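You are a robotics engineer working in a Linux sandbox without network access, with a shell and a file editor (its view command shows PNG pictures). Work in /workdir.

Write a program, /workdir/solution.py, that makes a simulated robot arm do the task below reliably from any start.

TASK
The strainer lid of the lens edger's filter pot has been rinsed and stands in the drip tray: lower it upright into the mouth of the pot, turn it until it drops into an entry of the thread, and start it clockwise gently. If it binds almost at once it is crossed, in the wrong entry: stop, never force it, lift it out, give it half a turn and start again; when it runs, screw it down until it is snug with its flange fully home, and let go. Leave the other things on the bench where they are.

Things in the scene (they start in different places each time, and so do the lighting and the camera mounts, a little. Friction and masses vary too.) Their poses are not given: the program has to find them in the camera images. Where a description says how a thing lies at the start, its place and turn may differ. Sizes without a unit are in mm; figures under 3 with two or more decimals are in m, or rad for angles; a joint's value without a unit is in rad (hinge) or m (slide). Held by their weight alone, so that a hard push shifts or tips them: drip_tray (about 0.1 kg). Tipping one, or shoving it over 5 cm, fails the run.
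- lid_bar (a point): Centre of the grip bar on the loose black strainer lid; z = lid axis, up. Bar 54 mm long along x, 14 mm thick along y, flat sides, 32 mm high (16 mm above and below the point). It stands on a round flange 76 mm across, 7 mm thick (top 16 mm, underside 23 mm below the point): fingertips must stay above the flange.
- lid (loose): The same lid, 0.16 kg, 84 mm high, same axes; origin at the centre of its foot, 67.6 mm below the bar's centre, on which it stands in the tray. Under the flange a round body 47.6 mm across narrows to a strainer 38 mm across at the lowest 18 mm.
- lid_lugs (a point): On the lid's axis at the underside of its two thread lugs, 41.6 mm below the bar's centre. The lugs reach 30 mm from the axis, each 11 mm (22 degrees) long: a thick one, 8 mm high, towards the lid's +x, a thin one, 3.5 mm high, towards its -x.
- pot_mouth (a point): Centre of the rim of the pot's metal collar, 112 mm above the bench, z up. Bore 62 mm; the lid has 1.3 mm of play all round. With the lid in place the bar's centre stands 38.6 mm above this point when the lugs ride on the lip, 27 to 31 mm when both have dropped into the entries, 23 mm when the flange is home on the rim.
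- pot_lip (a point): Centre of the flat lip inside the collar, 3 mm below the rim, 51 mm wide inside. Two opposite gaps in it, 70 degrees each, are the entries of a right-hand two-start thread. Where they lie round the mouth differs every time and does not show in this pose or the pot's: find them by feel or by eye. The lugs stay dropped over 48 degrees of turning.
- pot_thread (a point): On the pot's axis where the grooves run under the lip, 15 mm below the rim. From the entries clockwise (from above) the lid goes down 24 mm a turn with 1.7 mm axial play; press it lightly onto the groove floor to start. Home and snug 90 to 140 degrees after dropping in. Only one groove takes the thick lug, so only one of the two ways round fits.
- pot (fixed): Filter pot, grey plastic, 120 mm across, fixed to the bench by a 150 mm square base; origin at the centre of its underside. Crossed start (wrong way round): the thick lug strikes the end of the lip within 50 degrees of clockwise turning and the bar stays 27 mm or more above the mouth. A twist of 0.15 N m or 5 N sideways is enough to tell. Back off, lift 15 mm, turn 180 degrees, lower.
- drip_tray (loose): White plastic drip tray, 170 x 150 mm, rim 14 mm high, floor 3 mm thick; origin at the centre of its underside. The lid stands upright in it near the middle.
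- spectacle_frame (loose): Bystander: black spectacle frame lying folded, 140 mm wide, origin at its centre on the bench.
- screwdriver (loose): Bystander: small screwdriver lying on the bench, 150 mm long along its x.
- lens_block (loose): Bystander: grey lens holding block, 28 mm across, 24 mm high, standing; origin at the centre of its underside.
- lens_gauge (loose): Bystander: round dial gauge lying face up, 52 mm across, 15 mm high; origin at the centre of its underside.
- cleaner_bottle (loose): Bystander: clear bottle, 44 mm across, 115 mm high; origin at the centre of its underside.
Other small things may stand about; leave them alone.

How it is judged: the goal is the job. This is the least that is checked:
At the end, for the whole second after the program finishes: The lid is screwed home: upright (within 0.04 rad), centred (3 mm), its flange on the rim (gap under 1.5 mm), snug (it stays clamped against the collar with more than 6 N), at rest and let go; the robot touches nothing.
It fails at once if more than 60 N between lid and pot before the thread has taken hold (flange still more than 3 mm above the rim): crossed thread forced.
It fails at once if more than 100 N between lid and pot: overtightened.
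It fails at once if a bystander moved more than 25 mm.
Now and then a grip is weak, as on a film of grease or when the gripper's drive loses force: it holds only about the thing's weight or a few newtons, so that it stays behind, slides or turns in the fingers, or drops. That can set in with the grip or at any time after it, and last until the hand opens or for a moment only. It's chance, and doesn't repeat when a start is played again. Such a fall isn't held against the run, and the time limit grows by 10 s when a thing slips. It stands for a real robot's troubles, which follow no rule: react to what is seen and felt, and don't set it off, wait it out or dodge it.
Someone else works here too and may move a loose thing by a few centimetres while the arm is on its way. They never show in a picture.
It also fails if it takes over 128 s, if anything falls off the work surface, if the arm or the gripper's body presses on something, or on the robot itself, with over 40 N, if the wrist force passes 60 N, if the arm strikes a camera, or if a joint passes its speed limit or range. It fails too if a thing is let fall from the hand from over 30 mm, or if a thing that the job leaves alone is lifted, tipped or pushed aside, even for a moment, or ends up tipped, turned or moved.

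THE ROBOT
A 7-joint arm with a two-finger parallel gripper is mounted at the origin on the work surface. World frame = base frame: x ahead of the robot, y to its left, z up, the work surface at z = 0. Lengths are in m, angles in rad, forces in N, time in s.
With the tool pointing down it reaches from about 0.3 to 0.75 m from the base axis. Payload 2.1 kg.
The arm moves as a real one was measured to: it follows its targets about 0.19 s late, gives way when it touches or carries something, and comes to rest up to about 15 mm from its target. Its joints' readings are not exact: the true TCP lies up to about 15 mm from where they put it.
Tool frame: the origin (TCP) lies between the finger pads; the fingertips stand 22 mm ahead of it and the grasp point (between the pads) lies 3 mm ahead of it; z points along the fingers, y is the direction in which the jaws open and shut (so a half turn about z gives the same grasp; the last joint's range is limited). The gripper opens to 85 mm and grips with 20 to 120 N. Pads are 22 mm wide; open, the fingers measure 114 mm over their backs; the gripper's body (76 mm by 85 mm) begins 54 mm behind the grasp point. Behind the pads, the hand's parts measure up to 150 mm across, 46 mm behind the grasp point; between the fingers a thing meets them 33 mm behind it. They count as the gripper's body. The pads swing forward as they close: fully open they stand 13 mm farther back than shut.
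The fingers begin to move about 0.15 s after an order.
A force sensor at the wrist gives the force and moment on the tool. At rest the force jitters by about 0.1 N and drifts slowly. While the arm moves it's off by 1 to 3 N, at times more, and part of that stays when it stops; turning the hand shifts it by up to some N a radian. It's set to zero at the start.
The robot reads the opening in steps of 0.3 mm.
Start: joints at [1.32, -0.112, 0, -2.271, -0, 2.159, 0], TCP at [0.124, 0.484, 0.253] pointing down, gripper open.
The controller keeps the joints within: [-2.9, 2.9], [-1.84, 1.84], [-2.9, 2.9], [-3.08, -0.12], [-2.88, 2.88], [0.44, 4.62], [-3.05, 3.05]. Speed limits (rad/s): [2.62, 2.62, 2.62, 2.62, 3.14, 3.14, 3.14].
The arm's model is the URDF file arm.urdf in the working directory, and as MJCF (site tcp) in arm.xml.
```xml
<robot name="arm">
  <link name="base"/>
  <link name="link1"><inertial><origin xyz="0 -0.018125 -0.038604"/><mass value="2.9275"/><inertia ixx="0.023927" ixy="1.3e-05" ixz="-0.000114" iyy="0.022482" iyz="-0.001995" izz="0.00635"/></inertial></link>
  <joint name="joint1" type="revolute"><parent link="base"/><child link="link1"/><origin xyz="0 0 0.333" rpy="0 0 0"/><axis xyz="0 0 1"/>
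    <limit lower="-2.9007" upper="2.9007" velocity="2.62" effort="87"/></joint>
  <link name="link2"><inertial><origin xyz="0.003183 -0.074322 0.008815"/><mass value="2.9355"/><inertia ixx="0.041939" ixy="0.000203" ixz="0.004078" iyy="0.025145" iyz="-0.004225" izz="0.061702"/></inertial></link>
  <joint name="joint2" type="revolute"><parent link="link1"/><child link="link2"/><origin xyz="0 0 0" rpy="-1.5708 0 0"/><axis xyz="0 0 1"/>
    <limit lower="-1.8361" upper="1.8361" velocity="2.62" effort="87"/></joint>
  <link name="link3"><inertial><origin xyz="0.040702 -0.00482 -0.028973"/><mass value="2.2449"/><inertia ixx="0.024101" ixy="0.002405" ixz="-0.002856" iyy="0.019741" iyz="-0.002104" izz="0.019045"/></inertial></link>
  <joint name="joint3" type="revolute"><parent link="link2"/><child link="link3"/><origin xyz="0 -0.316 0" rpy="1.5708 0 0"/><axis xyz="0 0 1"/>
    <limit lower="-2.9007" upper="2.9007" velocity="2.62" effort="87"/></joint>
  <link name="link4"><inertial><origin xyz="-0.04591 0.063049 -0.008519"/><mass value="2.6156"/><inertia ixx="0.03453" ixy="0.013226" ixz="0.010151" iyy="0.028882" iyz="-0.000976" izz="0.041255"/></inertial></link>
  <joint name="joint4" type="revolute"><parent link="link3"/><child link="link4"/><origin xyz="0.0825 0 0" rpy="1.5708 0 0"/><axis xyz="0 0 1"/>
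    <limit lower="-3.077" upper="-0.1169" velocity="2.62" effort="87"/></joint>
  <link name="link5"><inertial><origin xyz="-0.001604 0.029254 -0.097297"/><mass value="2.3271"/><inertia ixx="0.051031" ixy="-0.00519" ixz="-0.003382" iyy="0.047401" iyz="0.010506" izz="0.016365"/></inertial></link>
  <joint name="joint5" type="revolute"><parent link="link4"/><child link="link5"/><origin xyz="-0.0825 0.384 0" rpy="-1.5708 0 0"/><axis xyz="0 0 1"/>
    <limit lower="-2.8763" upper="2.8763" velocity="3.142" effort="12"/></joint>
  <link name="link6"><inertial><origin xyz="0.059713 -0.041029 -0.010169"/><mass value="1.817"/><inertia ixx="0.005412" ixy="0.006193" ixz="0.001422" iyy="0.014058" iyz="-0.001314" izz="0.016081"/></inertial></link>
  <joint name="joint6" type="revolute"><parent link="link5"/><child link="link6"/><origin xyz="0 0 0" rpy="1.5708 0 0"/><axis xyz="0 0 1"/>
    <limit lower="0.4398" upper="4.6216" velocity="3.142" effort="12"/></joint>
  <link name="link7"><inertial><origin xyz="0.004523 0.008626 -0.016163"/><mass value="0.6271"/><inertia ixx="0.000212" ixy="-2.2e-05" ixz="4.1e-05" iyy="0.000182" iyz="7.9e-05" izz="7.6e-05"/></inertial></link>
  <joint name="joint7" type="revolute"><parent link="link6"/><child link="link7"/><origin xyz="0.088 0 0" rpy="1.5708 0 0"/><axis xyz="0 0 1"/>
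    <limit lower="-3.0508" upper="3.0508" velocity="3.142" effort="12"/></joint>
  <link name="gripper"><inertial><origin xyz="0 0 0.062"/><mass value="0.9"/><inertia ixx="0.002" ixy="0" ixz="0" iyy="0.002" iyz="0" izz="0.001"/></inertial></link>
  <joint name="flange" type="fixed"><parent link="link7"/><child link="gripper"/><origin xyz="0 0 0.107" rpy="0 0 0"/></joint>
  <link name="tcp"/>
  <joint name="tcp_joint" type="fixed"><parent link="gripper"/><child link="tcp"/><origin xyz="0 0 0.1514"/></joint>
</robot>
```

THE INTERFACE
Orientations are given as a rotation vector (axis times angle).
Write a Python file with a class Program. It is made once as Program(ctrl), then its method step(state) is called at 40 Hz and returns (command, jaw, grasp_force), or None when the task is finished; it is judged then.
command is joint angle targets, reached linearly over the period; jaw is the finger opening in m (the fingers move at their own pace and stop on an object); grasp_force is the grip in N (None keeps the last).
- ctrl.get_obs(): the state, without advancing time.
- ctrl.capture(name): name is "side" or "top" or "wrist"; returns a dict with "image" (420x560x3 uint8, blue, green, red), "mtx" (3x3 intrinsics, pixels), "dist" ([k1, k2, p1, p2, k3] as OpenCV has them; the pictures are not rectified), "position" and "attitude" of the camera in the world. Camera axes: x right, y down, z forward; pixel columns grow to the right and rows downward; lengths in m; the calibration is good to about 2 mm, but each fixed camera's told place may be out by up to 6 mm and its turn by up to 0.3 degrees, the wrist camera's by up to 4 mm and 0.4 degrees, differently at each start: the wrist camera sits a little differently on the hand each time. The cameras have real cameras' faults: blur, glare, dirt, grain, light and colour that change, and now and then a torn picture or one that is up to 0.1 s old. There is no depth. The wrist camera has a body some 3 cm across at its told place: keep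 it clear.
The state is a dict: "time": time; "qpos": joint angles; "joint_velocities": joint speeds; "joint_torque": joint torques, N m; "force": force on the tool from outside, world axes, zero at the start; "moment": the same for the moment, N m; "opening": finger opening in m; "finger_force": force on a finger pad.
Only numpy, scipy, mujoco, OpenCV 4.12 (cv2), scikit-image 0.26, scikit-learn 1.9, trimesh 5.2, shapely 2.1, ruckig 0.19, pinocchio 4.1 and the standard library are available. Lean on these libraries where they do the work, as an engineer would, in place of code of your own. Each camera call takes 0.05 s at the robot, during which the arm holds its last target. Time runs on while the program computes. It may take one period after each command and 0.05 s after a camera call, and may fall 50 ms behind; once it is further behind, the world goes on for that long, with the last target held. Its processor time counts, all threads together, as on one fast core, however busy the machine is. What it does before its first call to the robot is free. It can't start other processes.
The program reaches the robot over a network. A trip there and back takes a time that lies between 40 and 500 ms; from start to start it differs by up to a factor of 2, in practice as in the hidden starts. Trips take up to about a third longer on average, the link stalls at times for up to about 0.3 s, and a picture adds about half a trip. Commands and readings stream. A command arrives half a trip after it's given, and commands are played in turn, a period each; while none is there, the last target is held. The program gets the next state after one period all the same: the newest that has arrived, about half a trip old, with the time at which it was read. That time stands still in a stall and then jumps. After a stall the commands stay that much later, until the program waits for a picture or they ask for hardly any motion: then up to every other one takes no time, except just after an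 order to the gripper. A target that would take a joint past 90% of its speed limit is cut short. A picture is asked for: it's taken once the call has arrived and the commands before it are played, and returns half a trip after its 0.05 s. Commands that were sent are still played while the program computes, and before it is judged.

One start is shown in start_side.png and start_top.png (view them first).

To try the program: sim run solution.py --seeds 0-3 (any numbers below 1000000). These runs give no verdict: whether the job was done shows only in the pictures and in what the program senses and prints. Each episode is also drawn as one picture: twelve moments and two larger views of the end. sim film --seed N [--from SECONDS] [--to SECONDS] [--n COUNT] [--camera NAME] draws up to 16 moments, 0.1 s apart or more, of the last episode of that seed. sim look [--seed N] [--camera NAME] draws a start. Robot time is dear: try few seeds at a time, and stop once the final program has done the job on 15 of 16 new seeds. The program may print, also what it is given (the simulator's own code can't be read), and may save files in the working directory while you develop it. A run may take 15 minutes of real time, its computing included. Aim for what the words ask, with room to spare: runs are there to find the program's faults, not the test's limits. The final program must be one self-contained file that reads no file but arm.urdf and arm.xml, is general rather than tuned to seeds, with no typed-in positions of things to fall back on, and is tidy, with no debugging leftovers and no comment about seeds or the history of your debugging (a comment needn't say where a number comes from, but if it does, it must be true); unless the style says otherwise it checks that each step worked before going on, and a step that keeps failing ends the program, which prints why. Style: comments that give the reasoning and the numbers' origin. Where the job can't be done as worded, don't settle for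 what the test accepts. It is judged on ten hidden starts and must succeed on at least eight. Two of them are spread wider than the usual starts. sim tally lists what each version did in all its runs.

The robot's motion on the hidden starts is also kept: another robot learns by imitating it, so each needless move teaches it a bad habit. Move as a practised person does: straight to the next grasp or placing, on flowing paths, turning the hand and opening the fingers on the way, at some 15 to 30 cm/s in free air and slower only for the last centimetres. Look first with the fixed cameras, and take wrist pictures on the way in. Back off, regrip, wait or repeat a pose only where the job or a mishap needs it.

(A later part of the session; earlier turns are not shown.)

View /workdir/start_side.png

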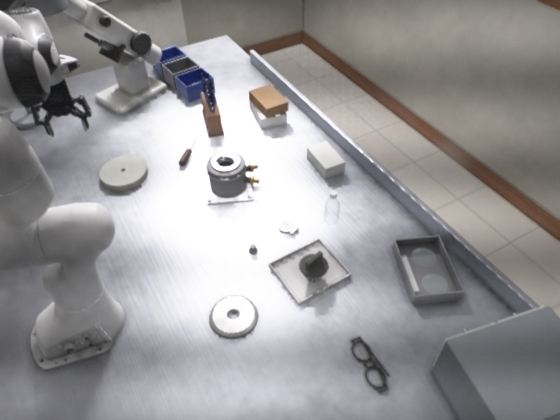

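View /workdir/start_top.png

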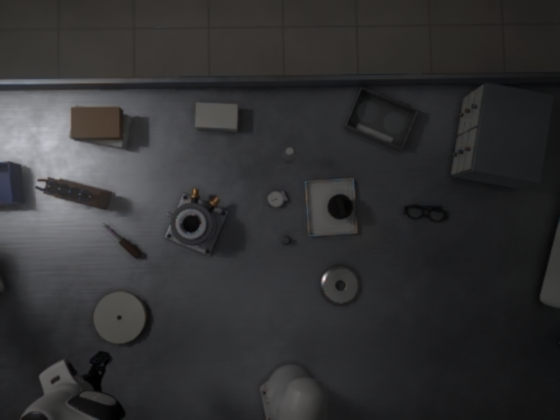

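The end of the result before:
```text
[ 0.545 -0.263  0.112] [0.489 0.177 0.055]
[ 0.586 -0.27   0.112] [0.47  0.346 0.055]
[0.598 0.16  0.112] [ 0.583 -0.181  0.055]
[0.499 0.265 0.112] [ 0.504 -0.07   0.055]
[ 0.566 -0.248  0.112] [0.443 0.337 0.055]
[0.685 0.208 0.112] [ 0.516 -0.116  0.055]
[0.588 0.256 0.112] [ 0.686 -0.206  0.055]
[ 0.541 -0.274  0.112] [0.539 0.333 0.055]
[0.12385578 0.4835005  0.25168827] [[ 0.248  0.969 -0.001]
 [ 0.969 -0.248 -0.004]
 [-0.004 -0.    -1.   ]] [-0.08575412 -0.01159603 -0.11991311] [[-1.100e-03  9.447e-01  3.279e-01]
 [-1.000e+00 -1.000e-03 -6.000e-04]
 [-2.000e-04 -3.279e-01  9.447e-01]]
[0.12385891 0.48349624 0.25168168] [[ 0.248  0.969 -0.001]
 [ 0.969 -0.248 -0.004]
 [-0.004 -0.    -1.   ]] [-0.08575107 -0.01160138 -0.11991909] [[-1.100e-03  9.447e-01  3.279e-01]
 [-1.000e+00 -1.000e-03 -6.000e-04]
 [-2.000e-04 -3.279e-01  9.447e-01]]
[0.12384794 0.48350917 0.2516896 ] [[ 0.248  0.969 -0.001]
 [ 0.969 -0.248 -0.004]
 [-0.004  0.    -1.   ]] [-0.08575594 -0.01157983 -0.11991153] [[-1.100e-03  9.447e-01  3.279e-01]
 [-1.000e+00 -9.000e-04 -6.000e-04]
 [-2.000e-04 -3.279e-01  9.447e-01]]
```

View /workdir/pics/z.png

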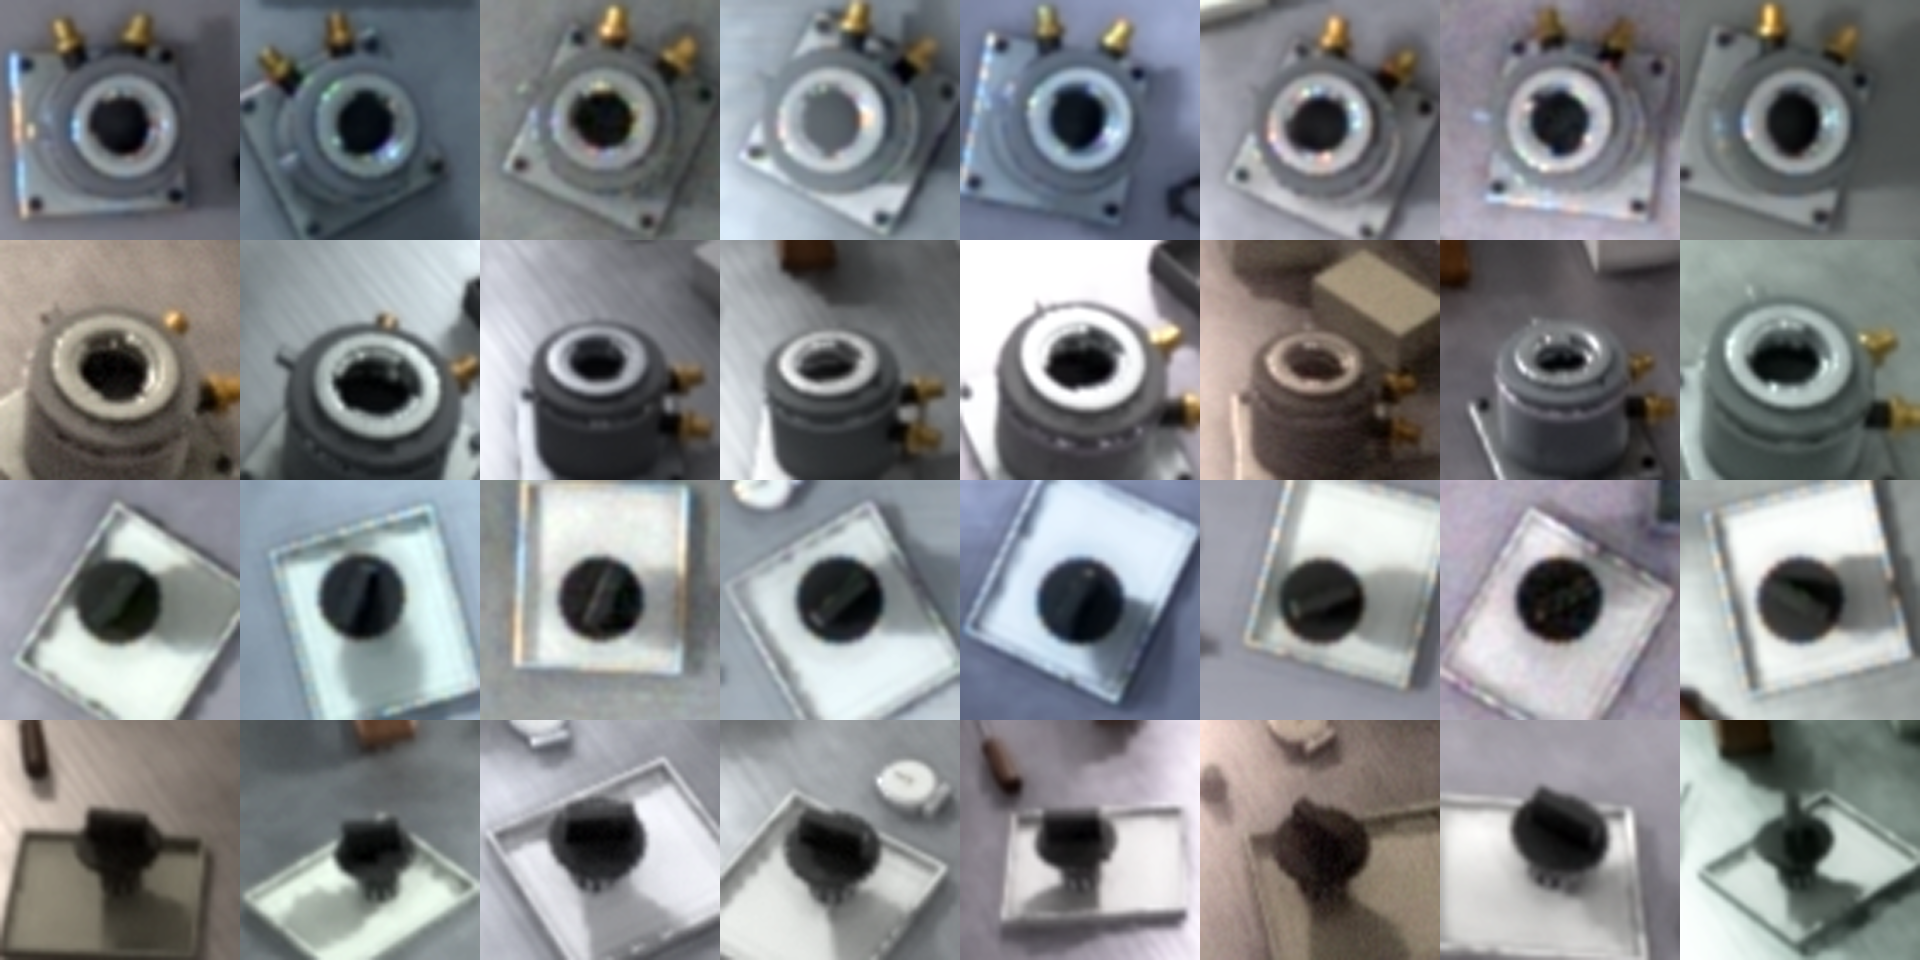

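```bash
cd /workdir; cat > dev/vis0.py <<'E'
import numpy as np, cv2
from scipy.spatial.transform import Rotation
class View:
    def __init__(s,c):
        s.K=np.array(c['mtx'],float); s.dist=np.array(c['dist'],float); s.p=np.array(c['position'],float); s.R=Rotation.from_rotvec(c['attitude']).as_matrix()
        g=c['image'].astype(np.float32).mean(2); s.g=np.log(g+6)
    def proj(s,P):
        X=(P-s.p)@s.R; return X[...,:2]/np.maximum(X[...,2:],1e-3)*[s.K[0,0],s.K[1,1]]+s.K[:2,2]
    def plane(s,xs,ys,z):
        X,Y=np.meshgrid(xs,ys); uv=s.proj(np.dstack([X,Y,np.full_like(X,z)])).astype(np.float32)
        return cv2.remap(s.g,uv[...,0],uv[...,1],cv2.INTER_LINEAR,borderMode=cv2.BORDER_REPLICATE)
def ringscore(img,res,rings,soft=0.05):
    img=cv2.GaussianBlur(img,(0,0),0.8)
    gx=cv2.Sobel(img,cv2.CV_32F,1,0)/8; gy=cv2.Sobel(img,cv2.CV_32F,0,1)/8
    n=np.hypot(gx,gy)+soft; gx/=n; gy/=n
    k=int(max(r for r,_ in rings)/res)+4; X,Y=np.meshgrid(*[np.arange(-k,k+1)]*2); r=np.hypot(X,Y)+1e-9
    W=0
    for R,w in rings:
        a=np.exp(-.5*(r-R/res)**2); W=W+w*a/a.sum()
    return cv2.filter2D(gx,-1,(W*X/r).astype(np.float32))+cv2.filter2D(gy,-1,(W*Y/r).astype(np.float32))
res=0.002; xs=np.arange(.2,.86,res); ys=np.arange(-.6,.6,res)
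def coarse(views,z,rings):
    S=[cv2.dilate(ringscore(v.plane(xs,ys,z),res,rings,0.02),np.ones((k,k))) for v,k in zip(views,(1,9))]
    T=S[0]+S[1]*.6; out=[]
    for i in range(2):
        j,k=np.unravel_index(T.argmax(),T.shape); out.append((xs[k],ys[j],T[j,k],S[0][j,k],S[1][j,k])); T[max(j-20,0):j+20,max(k-20,0):k+20]=-9
    return np.array(out)
LID=[(.038,1)]; POT=[(.027,.5),(.044,-.5)]
if __name__=='__main__':
    import pickle,glob,time
    for f in sorted(glob.glob('data/probe_*')):
        d=pickle.load(open(f,'rb')); V=[View(d['top']),View(d['side'])]; t=time.time()
        print(coarse(V,.05,LID).round(3).tolist(),coarse(V,.112,POT).round(3).tolist(),round(time.time()-t,3))
        P=coarse(V,.112,POT)[0]
        a=np.linspace(0,6.28,60); rr=np.arange(.02,.066,.002)
        uv=V[0].proj(np.stack([P[0]+rr[:,None]*np.cos(a),P[1]+rr[:,None]*np.sin(a),.112+0*rr[:,None]*a],-1)).astype(np.float32)
        print(np.diff(cv2.remap(V[0].g,uv[...,0],uv[...,1],1).mean(1)).round(2))
E
python dev/vis0.py
```

```text
[[0.488, 0.18, 1.315, 0.855, 0.766], [0.592, 0.54, 0.801, 0.481, 0.532]] [[0.54, -0.266, 1.255, 0.792, 0.77], [0.324, -0.136, 0.497, 0.473, 0.04]] 0.232
[ 0.21  0.27  0.23  0.15  0.09  0.09  0.08  0.04  0.   -0.03 -0.11 -0.19
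 -0.14 -0.03  0.04  0.03  0.01 -0.01 -0.02 -0.03 -0.02 -0.  ]
[[0.472, 0.344, 1.329, 0.896, 0.721], [0.716, 0.238, 0.776, 0.495, 0.468]] [[0.582, -0.278, 0.983, 0.656, 0.544], [0.326, -0.126, 0.433, 0.397, 0.059]] 0.182
[ 0.17  0.19  0.2   0.19  0.14  0.09  0.04  0.01 -0.01 -0.03 -0.07 -0.11
 -0.1  -0.02  0.03  0.04  0.02  0.01 -0.   -0.01 -0.03 -0.04]
[[0.584, -0.182, 1.433, 0.916, 0.86], [0.586, 0.528, 0.905, 0.567, 0.564]] [[0.598, 0.158, 1.304, 0.791, 0.854], [0.318, -0.148, 0.438, 0.374, 0.107]] 0.178
[ 0.36  0.48  0.38  0.23  0.11  0.05  0.04  0.02  0.   -0.03 -0.1  -0.14
 -0.12 -0.05  0.02  0.04  0.03  0.02 -0.01 -0.04 -0.04 -0.02]
[[0.504, -0.07, 1.407, 0.902, 0.842], [0.586, 0.55, 0.699, 0.443, 0.427]] [[0.498, 0.274, 1.225, 0.743, 0.803], [0.772, 0.492, 0.386, 0.258, 0.213]] 0.257
[ 0.03  0.08  0.11  0.1   0.06  0.04  0.04  0.02 -0.   -0.03 -0.08 -0.11
 -0.1  -0.06 -0.01  0.01  0.03  0.03  0.02  0.01  0.    0.  ]
[[0.442, 0.338, 1.387, 0.888, 0.831], [0.566, 0.53, 0.721, 0.412, 0.515]] [[0.568, -0.248, 1.301, 0.802, 0.832], [0.762, -0.196, 0.473, 0.29, 0.305]] 0.254
[ 0.23  0.27  0.24  0.16  0.11  0.1   0.08  0.03 -0.   -0.05 -0.12 -0.19
 -0.15 -0.04  0.03  0.03  0.01 -0.   -0.01 -0.02 -0.    0.03]
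[[0.516, -0.118, 1.363, 0.884, 0.799], [0.586, 0.546, 0.718, 0.464, 0.423]] [[0.68, 0.208, 1.279, 0.824, 0.759], [0.316, -0.13, 0.416, 0.395, 0.035]] 0.219
[ 0.27  0.35  0.3   0.2   0.11  0.07  0.03  0.01 -0.   -0.04 -0.12 -0.19
 -0.17 -0.06  0.02  0.05  0.04  0.03  0.01 -0.01 -0.01  0.01]
[[0.686, -0.206, 1.421, 0.906, 0.859], [0.586, 0.544, 0.737, 0.55, 0.311]] [[0.588, 0.258, 1.163, 0.806, 0.595], [0.322, -0.156, 0.44, 0.385, 0.091]] 0.208
[ 0.27  0.34  0.28  0.2   0.13  0.12  0.07  0.03 -0.   -0.03 -0.1  -0.18
 -0.16 -0.06  0.04  0.05  0.04  0.03  0.01 -0.03 -0.05 -0.05]
[[0.54, 0.334, 1.296, 0.885, 0.684], [0.582, 0.528, 0.781, 0.535, 0.408]] [[0.54, -0.27, 1.275, 0.806, 0.781], [0.77, -0.258, 0.433, 0.291, 0.237]] 0.227
[ 0.33  0.34  0.25  0.14  0.09  0.11  0.08  0.03  0.   -0.03 -0.11 -0.21
 -0.19 -0.07  0.02  0.03  0.02  0.   -0.01 -0.02  0.    0.04]
```

```bash
cd /workdir; (cat dev/vis0.py | sed '/^if __name__/,$d'; cat <<'E'
import mujoco,pickle,time
class Arm:
    def __init__(s):
        s.m=mujoco.MjModel.from_xml_path('arm.xml'); s.d=mujoco.MjData(s.m)
    def fk(s,q):
        s.d.qpos[:]=q; mujoco.mj_kinematics(s.m,s.d); return s.d.site_xpos[0].copy(), s.d.site_xmat[0].reshape(3,3).copy()
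    def jac(s):
        mujoco.mj_comPos(s.m,s.d); J=np.zeros((6,7)); mujoco.mj_jacSite(s.m,s.d,J[:3],J[3:],0); return J
    def ik(s,x,q):
        c,n=np.cos(x[3]),np.sin(x[3]); Rd=np.array([[c,n,0],[n,-c,0],[0,0,-1]]); q=q.copy(); fr=[0,1,3,4,5,6]
        for i in range(10):
            p,R=s.fk(q); e=np.r_[x[:3]-p,Rotation.from_matrix(Rd@R.T).as_rotvec()]
            if np.abs(e).max()<1e-6: break
            q[fr]+=np.linalg.solve(s.jac()[:,fr],e)
        return q
class Program:
    def __init__(s,c):
        s.c=c; s.arm=Arm(); s.log=[]; s.pics=[]; s.jaw=.085; s.job=s.run()
    def step(s,st):
        s.s=st
        try: next(s.job)
        except StopIteration:
            pickle.dump((s.log,s.pics),open('/workdir/data/g_%d.pkl'%time.time_ns(),'wb')); return None
        s.log.append((st,s.q.copy(),s.x.copy(),s.jaw)); return s.q,s.jaw,40
    def move(s,x,T):
        x0=s.x.copy(); n=int(T*40)
        for i in range(1,n+1):
            u=i/n; s.x=x0+(np.array(x)-x0)*(10*u**3-15*u**4+6*u**5); s.q=s.arm.ik(s.x,s.q); yield
    def wait(s,T):
        for i in range(int(T*40)): yield
    def pic(s,tag):
        yield from s.wait(.5)
        c=s.c.capture('wrist'); s.pics.append((tag,c,s.c.get_obs()))
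    def run(s):
        cs=[s.c.capture(n) for n in('top','side')]; s.pics+= [('top',cs[0],None),('side',cs[1],None)]
        V=[View(c) for c in cs]; L=coarse(V,.05,LID)[0]; P=coarse(V,.112,POT)[0]; print(L,P)
        s.q=s.s['qpos'].copy(); p,R=s.arm.fk(s.q); s.x=np.r_[p,np.arctan2(R[1,0],R[0,0])]
        s.jaw=.05
        yield from s.move([L[0],L[1],.24,0],3); yield from s.pic('lid')
        yield from s.move([L[0],L[1],.17,0],1); yield from s.pic('lid')
        yield from s.move([L[0],L[1],.135,1.],1.2); yield from s.pic('lid')
        yield from s.move([L[0],L[1],.24,0.5],1); s.jaw=.014
        yield from s.move([P[0]+.04,P[1],.24,0],2.5); yield from s.pic('pot')
        yield from s.move([P[0],P[1],.2,0],1); yield from s.pic('pot')
        yield from s.move([P[0],P[1]+.04,.17,1.57],1.5); yield from s.pic('pot')
        yield from s.move([P[0],P[1]+.04,.17,1.57-1],3)
        yield from s.move([P[0]+.02,P[1]+.04,.17,1.57-1],2)
        yield from s.move([P[0]+.02,P[1]+.06,.17,1.57-1],2)
        yield from s.move([P[0]+.02,P[1]+.06,.19,1.57-1],2)
        yield from s.wait(1)
E
) > dev/gather.py; sim run dev/gather.py --seeds 0-3; ls pics data
```

```text
seed 0: ran (30.96 s, 0.06 s of it while the program computed)
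  peaks (forces smoothed over 0.04 s; joint_speed as a share of its limit): {'wrist_N': 1.79, 'joint_speed': 0.57}
  printed:
    [ 0.504      -0.07        1.40726495  0.90210122  0.84193957] [0.498      0.274      1.22527456 0.74326277 0.80335307]
seed 1: ran (29.25 s, 0.07 s of it while the program computed)
  peaks (forces smoothed over 0.04 s; joint_speed as a share of its limit): {'wrist_N': 1.1, 'joint_speed': 0.57}
  printed:
    [0.472      0.344      1.3286823  0.89586943 0.72135478] [ 0.582      -0.278       0.98252666  0.65627706  0.54374927]
seed 2: ran (30.75 s, 0.06 s of it while the program computed)
  peaks (forces smoothed over 0.04 s; joint_speed as a share of its limit): {'wrist_N': 1.14, 'joint_speed': 0.57}
  printed:
    [ 0.584      -0.182       1.4327172   0.91647035  0.86041141] [0.598      0.158      1.30355561 0.79102176 0.85422301]
seed 3: ran (29.01 s, 0.08 s of it while the program computed)
  peaks (forces smoothed over 0.04 s; joint_speed as a share of its limit): {'wrist_N': 1.1, 'joint_speed': 0.57}
  printed:
    [0.488      0.18       1.31490231 0.85530317 0.76599842] [ 0.54       -0.266       1.25469148  0.79248494  0.7703442 ]
seed 0 drawn, picture: /workdir/pics/film_12_0.png
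seed 1 drawn, picture: /workdir/pics/film_12_1.png
seed 2 drawn, picture: /workdir/pics/film_12_2.png
seed 3 drawn, picture: /workdir/pics/film_12_3.png
4 run
data:
g_1799215322772371500.pkl
g_1799215323618316982.pkl
g_1799215324216932262.pkl
g_1799215324617897640.pkl
probe_1799215112629920136.pkl
probe_1799215112778115693.pkl
probe_1799215113755974288.pkl
probe_1799215113928670637.pkl
probe_1799215123121431640.pkl
probe_1799215123271740824.pkl
probe_1799215124046982126.pkl
probe_1799215124289910354.pkl

pics:
film_12_0.png
film_12_1.png
film_12_2.png
film_12_3.png
m_side.png
m_top.png
m_wrist.png
z.png
```

```bash
cd /workdir; cat > dev/m2.py <<'E'
import pickle,glob,cv2,numpy as np,sys
sys.path.insert(0,'dev')
from gather import *
R1=[];R2=[]
for f in sorted(glob.glob('data/g_*')):
    log,pics=pickle.load(open(f,'rb'))
    V=[View(pics[0][1]),View(pics[1][1])]; L=coarse(V,.05,LID)[0]; P=coarse(V,.112,POT)[0]
    r=[]
    for tag,c,o in pics[2:]:
        v=View(c); X=np.r_[L[:2],.06] if tag=='lid' else np.r_[P[:2],.112]
        u=v.proj(X); h=int(.065*203/np.linalg.norm(X-v.p))*2
        im=cv2.getRectSubPix(c['image'],(h,h),tuple(u)).astype(np.float32)
        im=(255*(im/im.max())**.55).astype(np.uint8)
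        r.append(cv2.resize(im,(330,330),interpolation=cv2.INTER_CUBIC))
    R1.append(np.hstack(r))
cv2.imwrite('pics/z.png',np.vstack(R1))
cv2.imwrite('pics/z2.png',np.vstack([np.hstack([p[1]['image'] for p in pics[i:i+3]]) for i in (2,5)]))
E
python dev/m2.py
```

View /workdir/pics/z.png

View /workdir/pics/z2.png

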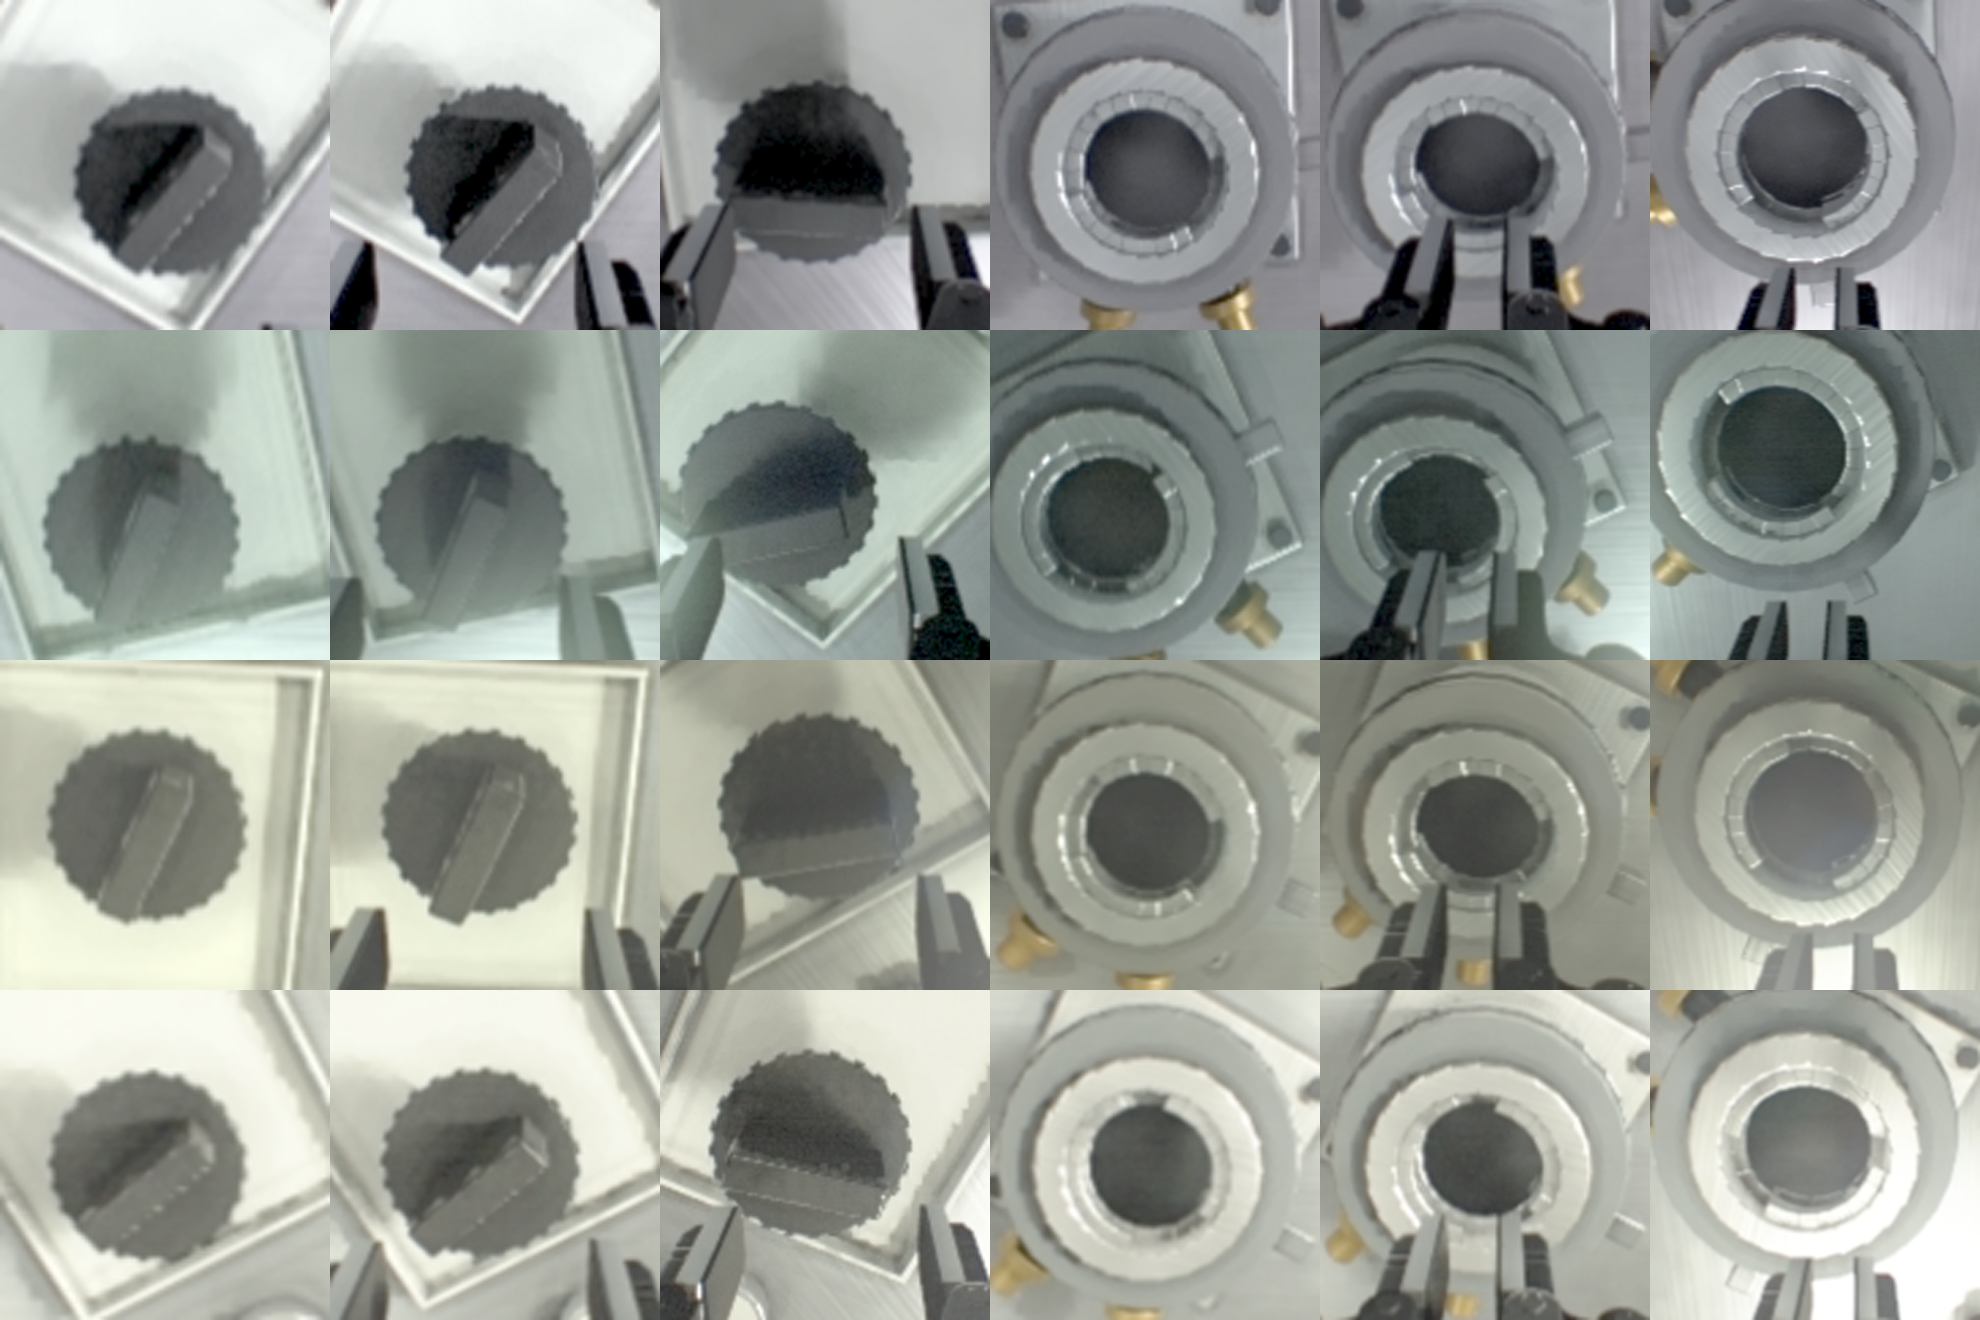

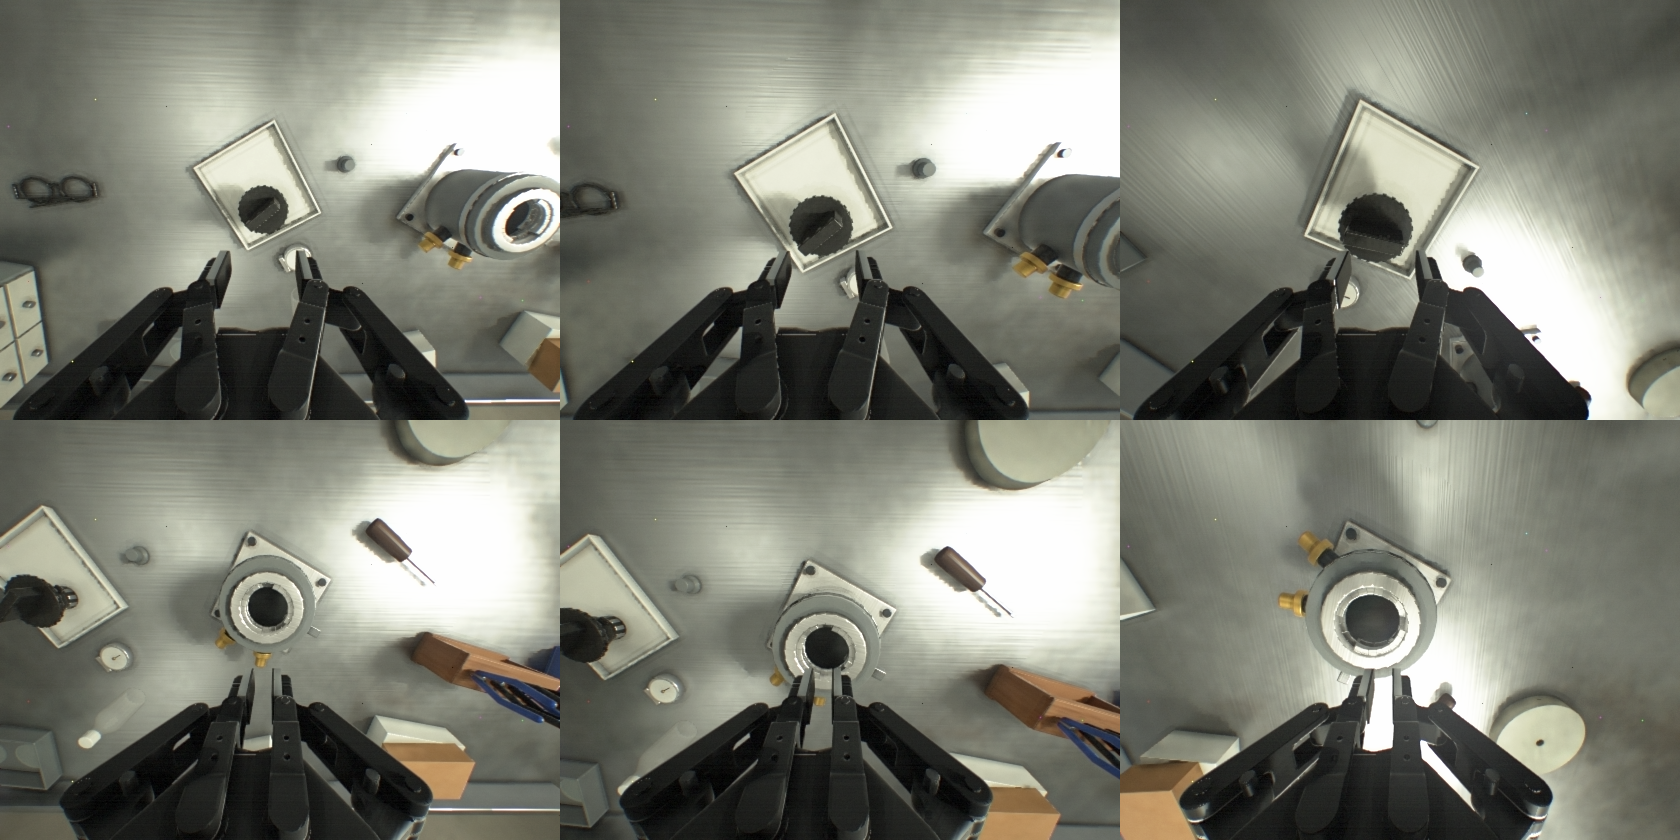

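```bash
cd /workdir; cat > dev/plot.py <<'E'
import numpy as np, cv2
COL=[(200,0,0),(0,150,0),(0,0,220),(0,150,200),(200,0,200),(150,150,0),(0,0,0)]
def plot(fn,t,panels,W=1800,H=210,marks=()):
    ims=[]
    for name,Y in panels:
        Y=np.array(Y,float).reshape(len(t),-1); im=np.full((H,W,3),255,np.uint8); lo,hi=np.nanmin(Y),np.nanmax(Y)+1e-9
        X=lambda a:60+(a-t[0])/(t[-1]-t[0])*(W-70); Z=lambda y:H-12-(y-lo)/(hi-lo)*(H-24)
        st=10**np.floor(np.log10((hi-lo)/2)); st*= 1 if (hi-lo)/st<8 else 2 if (hi-lo)/st<14 else 5
        for y in np.arange(np.ceil(lo/st)*st,hi,st):
            cv2.line(im,(60,int(Z(y))),(W,int(Z(y))),(220,220,220)); cv2.putText(im,'%.4g'%round(y,8),(2,int(Z(y))+4),0,.4,(0,0,0))
        for a in np.arange(np.ceil(t[0]),t[-1]):
            cv2.line(im,(int(X(a)),0),(int(X(a)),H),(230,230,230)); cv2.putText(im,'%d'%a,(int(X(a)),H-2),0,.35,(0,0,0))
        for k in range(Y.shape[1]):
            cv2.polylines(im,[np.c_[X(t),Z(Y[:,k])].astype(np.int32)],False,COL[k],1,cv2.LINE_AA)
        cv2.putText(im,name,(70,14),0,.5,(0,0,0)); ims.append(im)
    cv2.imwrite(fn,np.vstack(ims))
E
cat > dev/a1.py <<'E'
import pickle,glob,sys
sys.path.insert(0,'dev')
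from gather import *; from plot import plot
A=Arm()
f=sorted(glob.glob('data/g_*'))[int(sys.argv[1])]
log,pics=pickle.load(open(f,'rb'))
t=np.array([l[0]['time'] for l in log]); q=np.array([l[0]['qpos'] for l in log]); qc=np.array([l[1] for l in log]); x=np.array([l[2] for l in log])
P=np.array([A.fk(a)[0] for a in q]); Z=np.array([A.fk(a)[1][:2,2] for a in q])
g=lambda k:np.array([l[0][k] for l in log])
plot('pics/p.png',t,[('x',x[:,:3]),('err mm',np.clip((P-x[:,:3])*1e3,-20,20)),('qerr',np.clip(q-qc,-.04,.04)),('tilt',Z),('F',g('force')),('M',g('moment')),('open',g('opening'))])
for tag,c,o in pics[2:]:
    p,R=A.fk(o['qpos']); print(R.T@(c['position']-p),Rotation.from_matrix(R.T@Rotation.from_rotvec(c['attitude']).as_matrix()).as_rotvec())
print(np.round(np.diff(t),3)[:200])
E
python dev/a1.py 0
```

View /workdir/pics/p.png

```text
[-0.08574509 -0.01158773 -0.11992269] [-0.26189633  0.26255541 -1.55600403]
[-0.08575162 -0.01159811 -0.11992154] [-0.26189785  0.26252391 -1.55590287]
[-0.08574552 -0.01167066 -0.11990785] [-0.26194407  0.26240146 -1.5551778 ]
[-0.08575449 -0.01158588 -0.11990441] [-0.2619501   0.26252093 -1.55586802]
[-0.08572795 -0.01157233 -0.11988937] [-0.26189761  0.26251938 -1.55588182]
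[-0.08576699 -0.0116299  -0.11992918] [-0.26193863  0.26242145 -1.55551587]
[0.733 0.025 0.033 0.025 0.025 0.033 0.025 0.025 0.025 0.    0.008 0.025
 0.025 0.025 0.05  0.025 0.025 0.05  0.025 0.025 0.017 0.025 0.025 0.025
 0.033 0.025 0.025 0.025 0.017 0.025 0.025 0.025 0.033 0.025 0.025 0.017
 0.025 0.025 0.025 0.017 0.017 0.025 0.025 0.025 0.05  0.025 0.025 0.025
 0.025 0.025 0.025 0.017 0.025 0.025 0.025 0.    0.025 0.025 0.025 0.05
 0.025 0.025 0.025 0.025 0.025 0.025 0.033 0.025 0.025 0.025 0.008 0.025
 0.025 0.025 0.025 0.025 0.025 0.025 0.025 0.025 0.025 0.025 0.    0.017
 0.025 0.025 0.025 0.025 0.025 0.025 0.025 0.058 0.025 0.017 0.017 0.025
 0.025 0.025 0.042 0.025 0.025 0.042 0.025 0.025 0.008 0.025 0.025 0.025
 0.033 0.025 0.025 0.025 0.025 0.025 0.025 0.025 0.008 0.025 0.025 0.025
 0.025 0.025 0.025 0.025 0.017 0.017 0.025 0.025 0.025 0.067 0.025 0.025
 0.025 0.025 0.025 0.017 0.025 0.025 0.025 0.008 0.45  0.025 0.025 0.025
 0.025 0.033 0.025 0.025 0.025 0.025 0.025 0.025 0.025 0.    0.025 0.025
 0.025 0.042 0.025 0.025 0.025 0.    0.025 0.025 0.025 0.033 0.025 0.025
 0.025 0.025 0.025 0.025 0.025 0.025 0.025 0.025 0.025 0.017 0.025 0.025
 0.025 0.042 0.025 0.025 0.008 0.    0.008 0.025 0.025 0.025 0.083 0.025
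 0.008 0.025 0.025 0.025 0.05  0.025 0.025 0.033]
```

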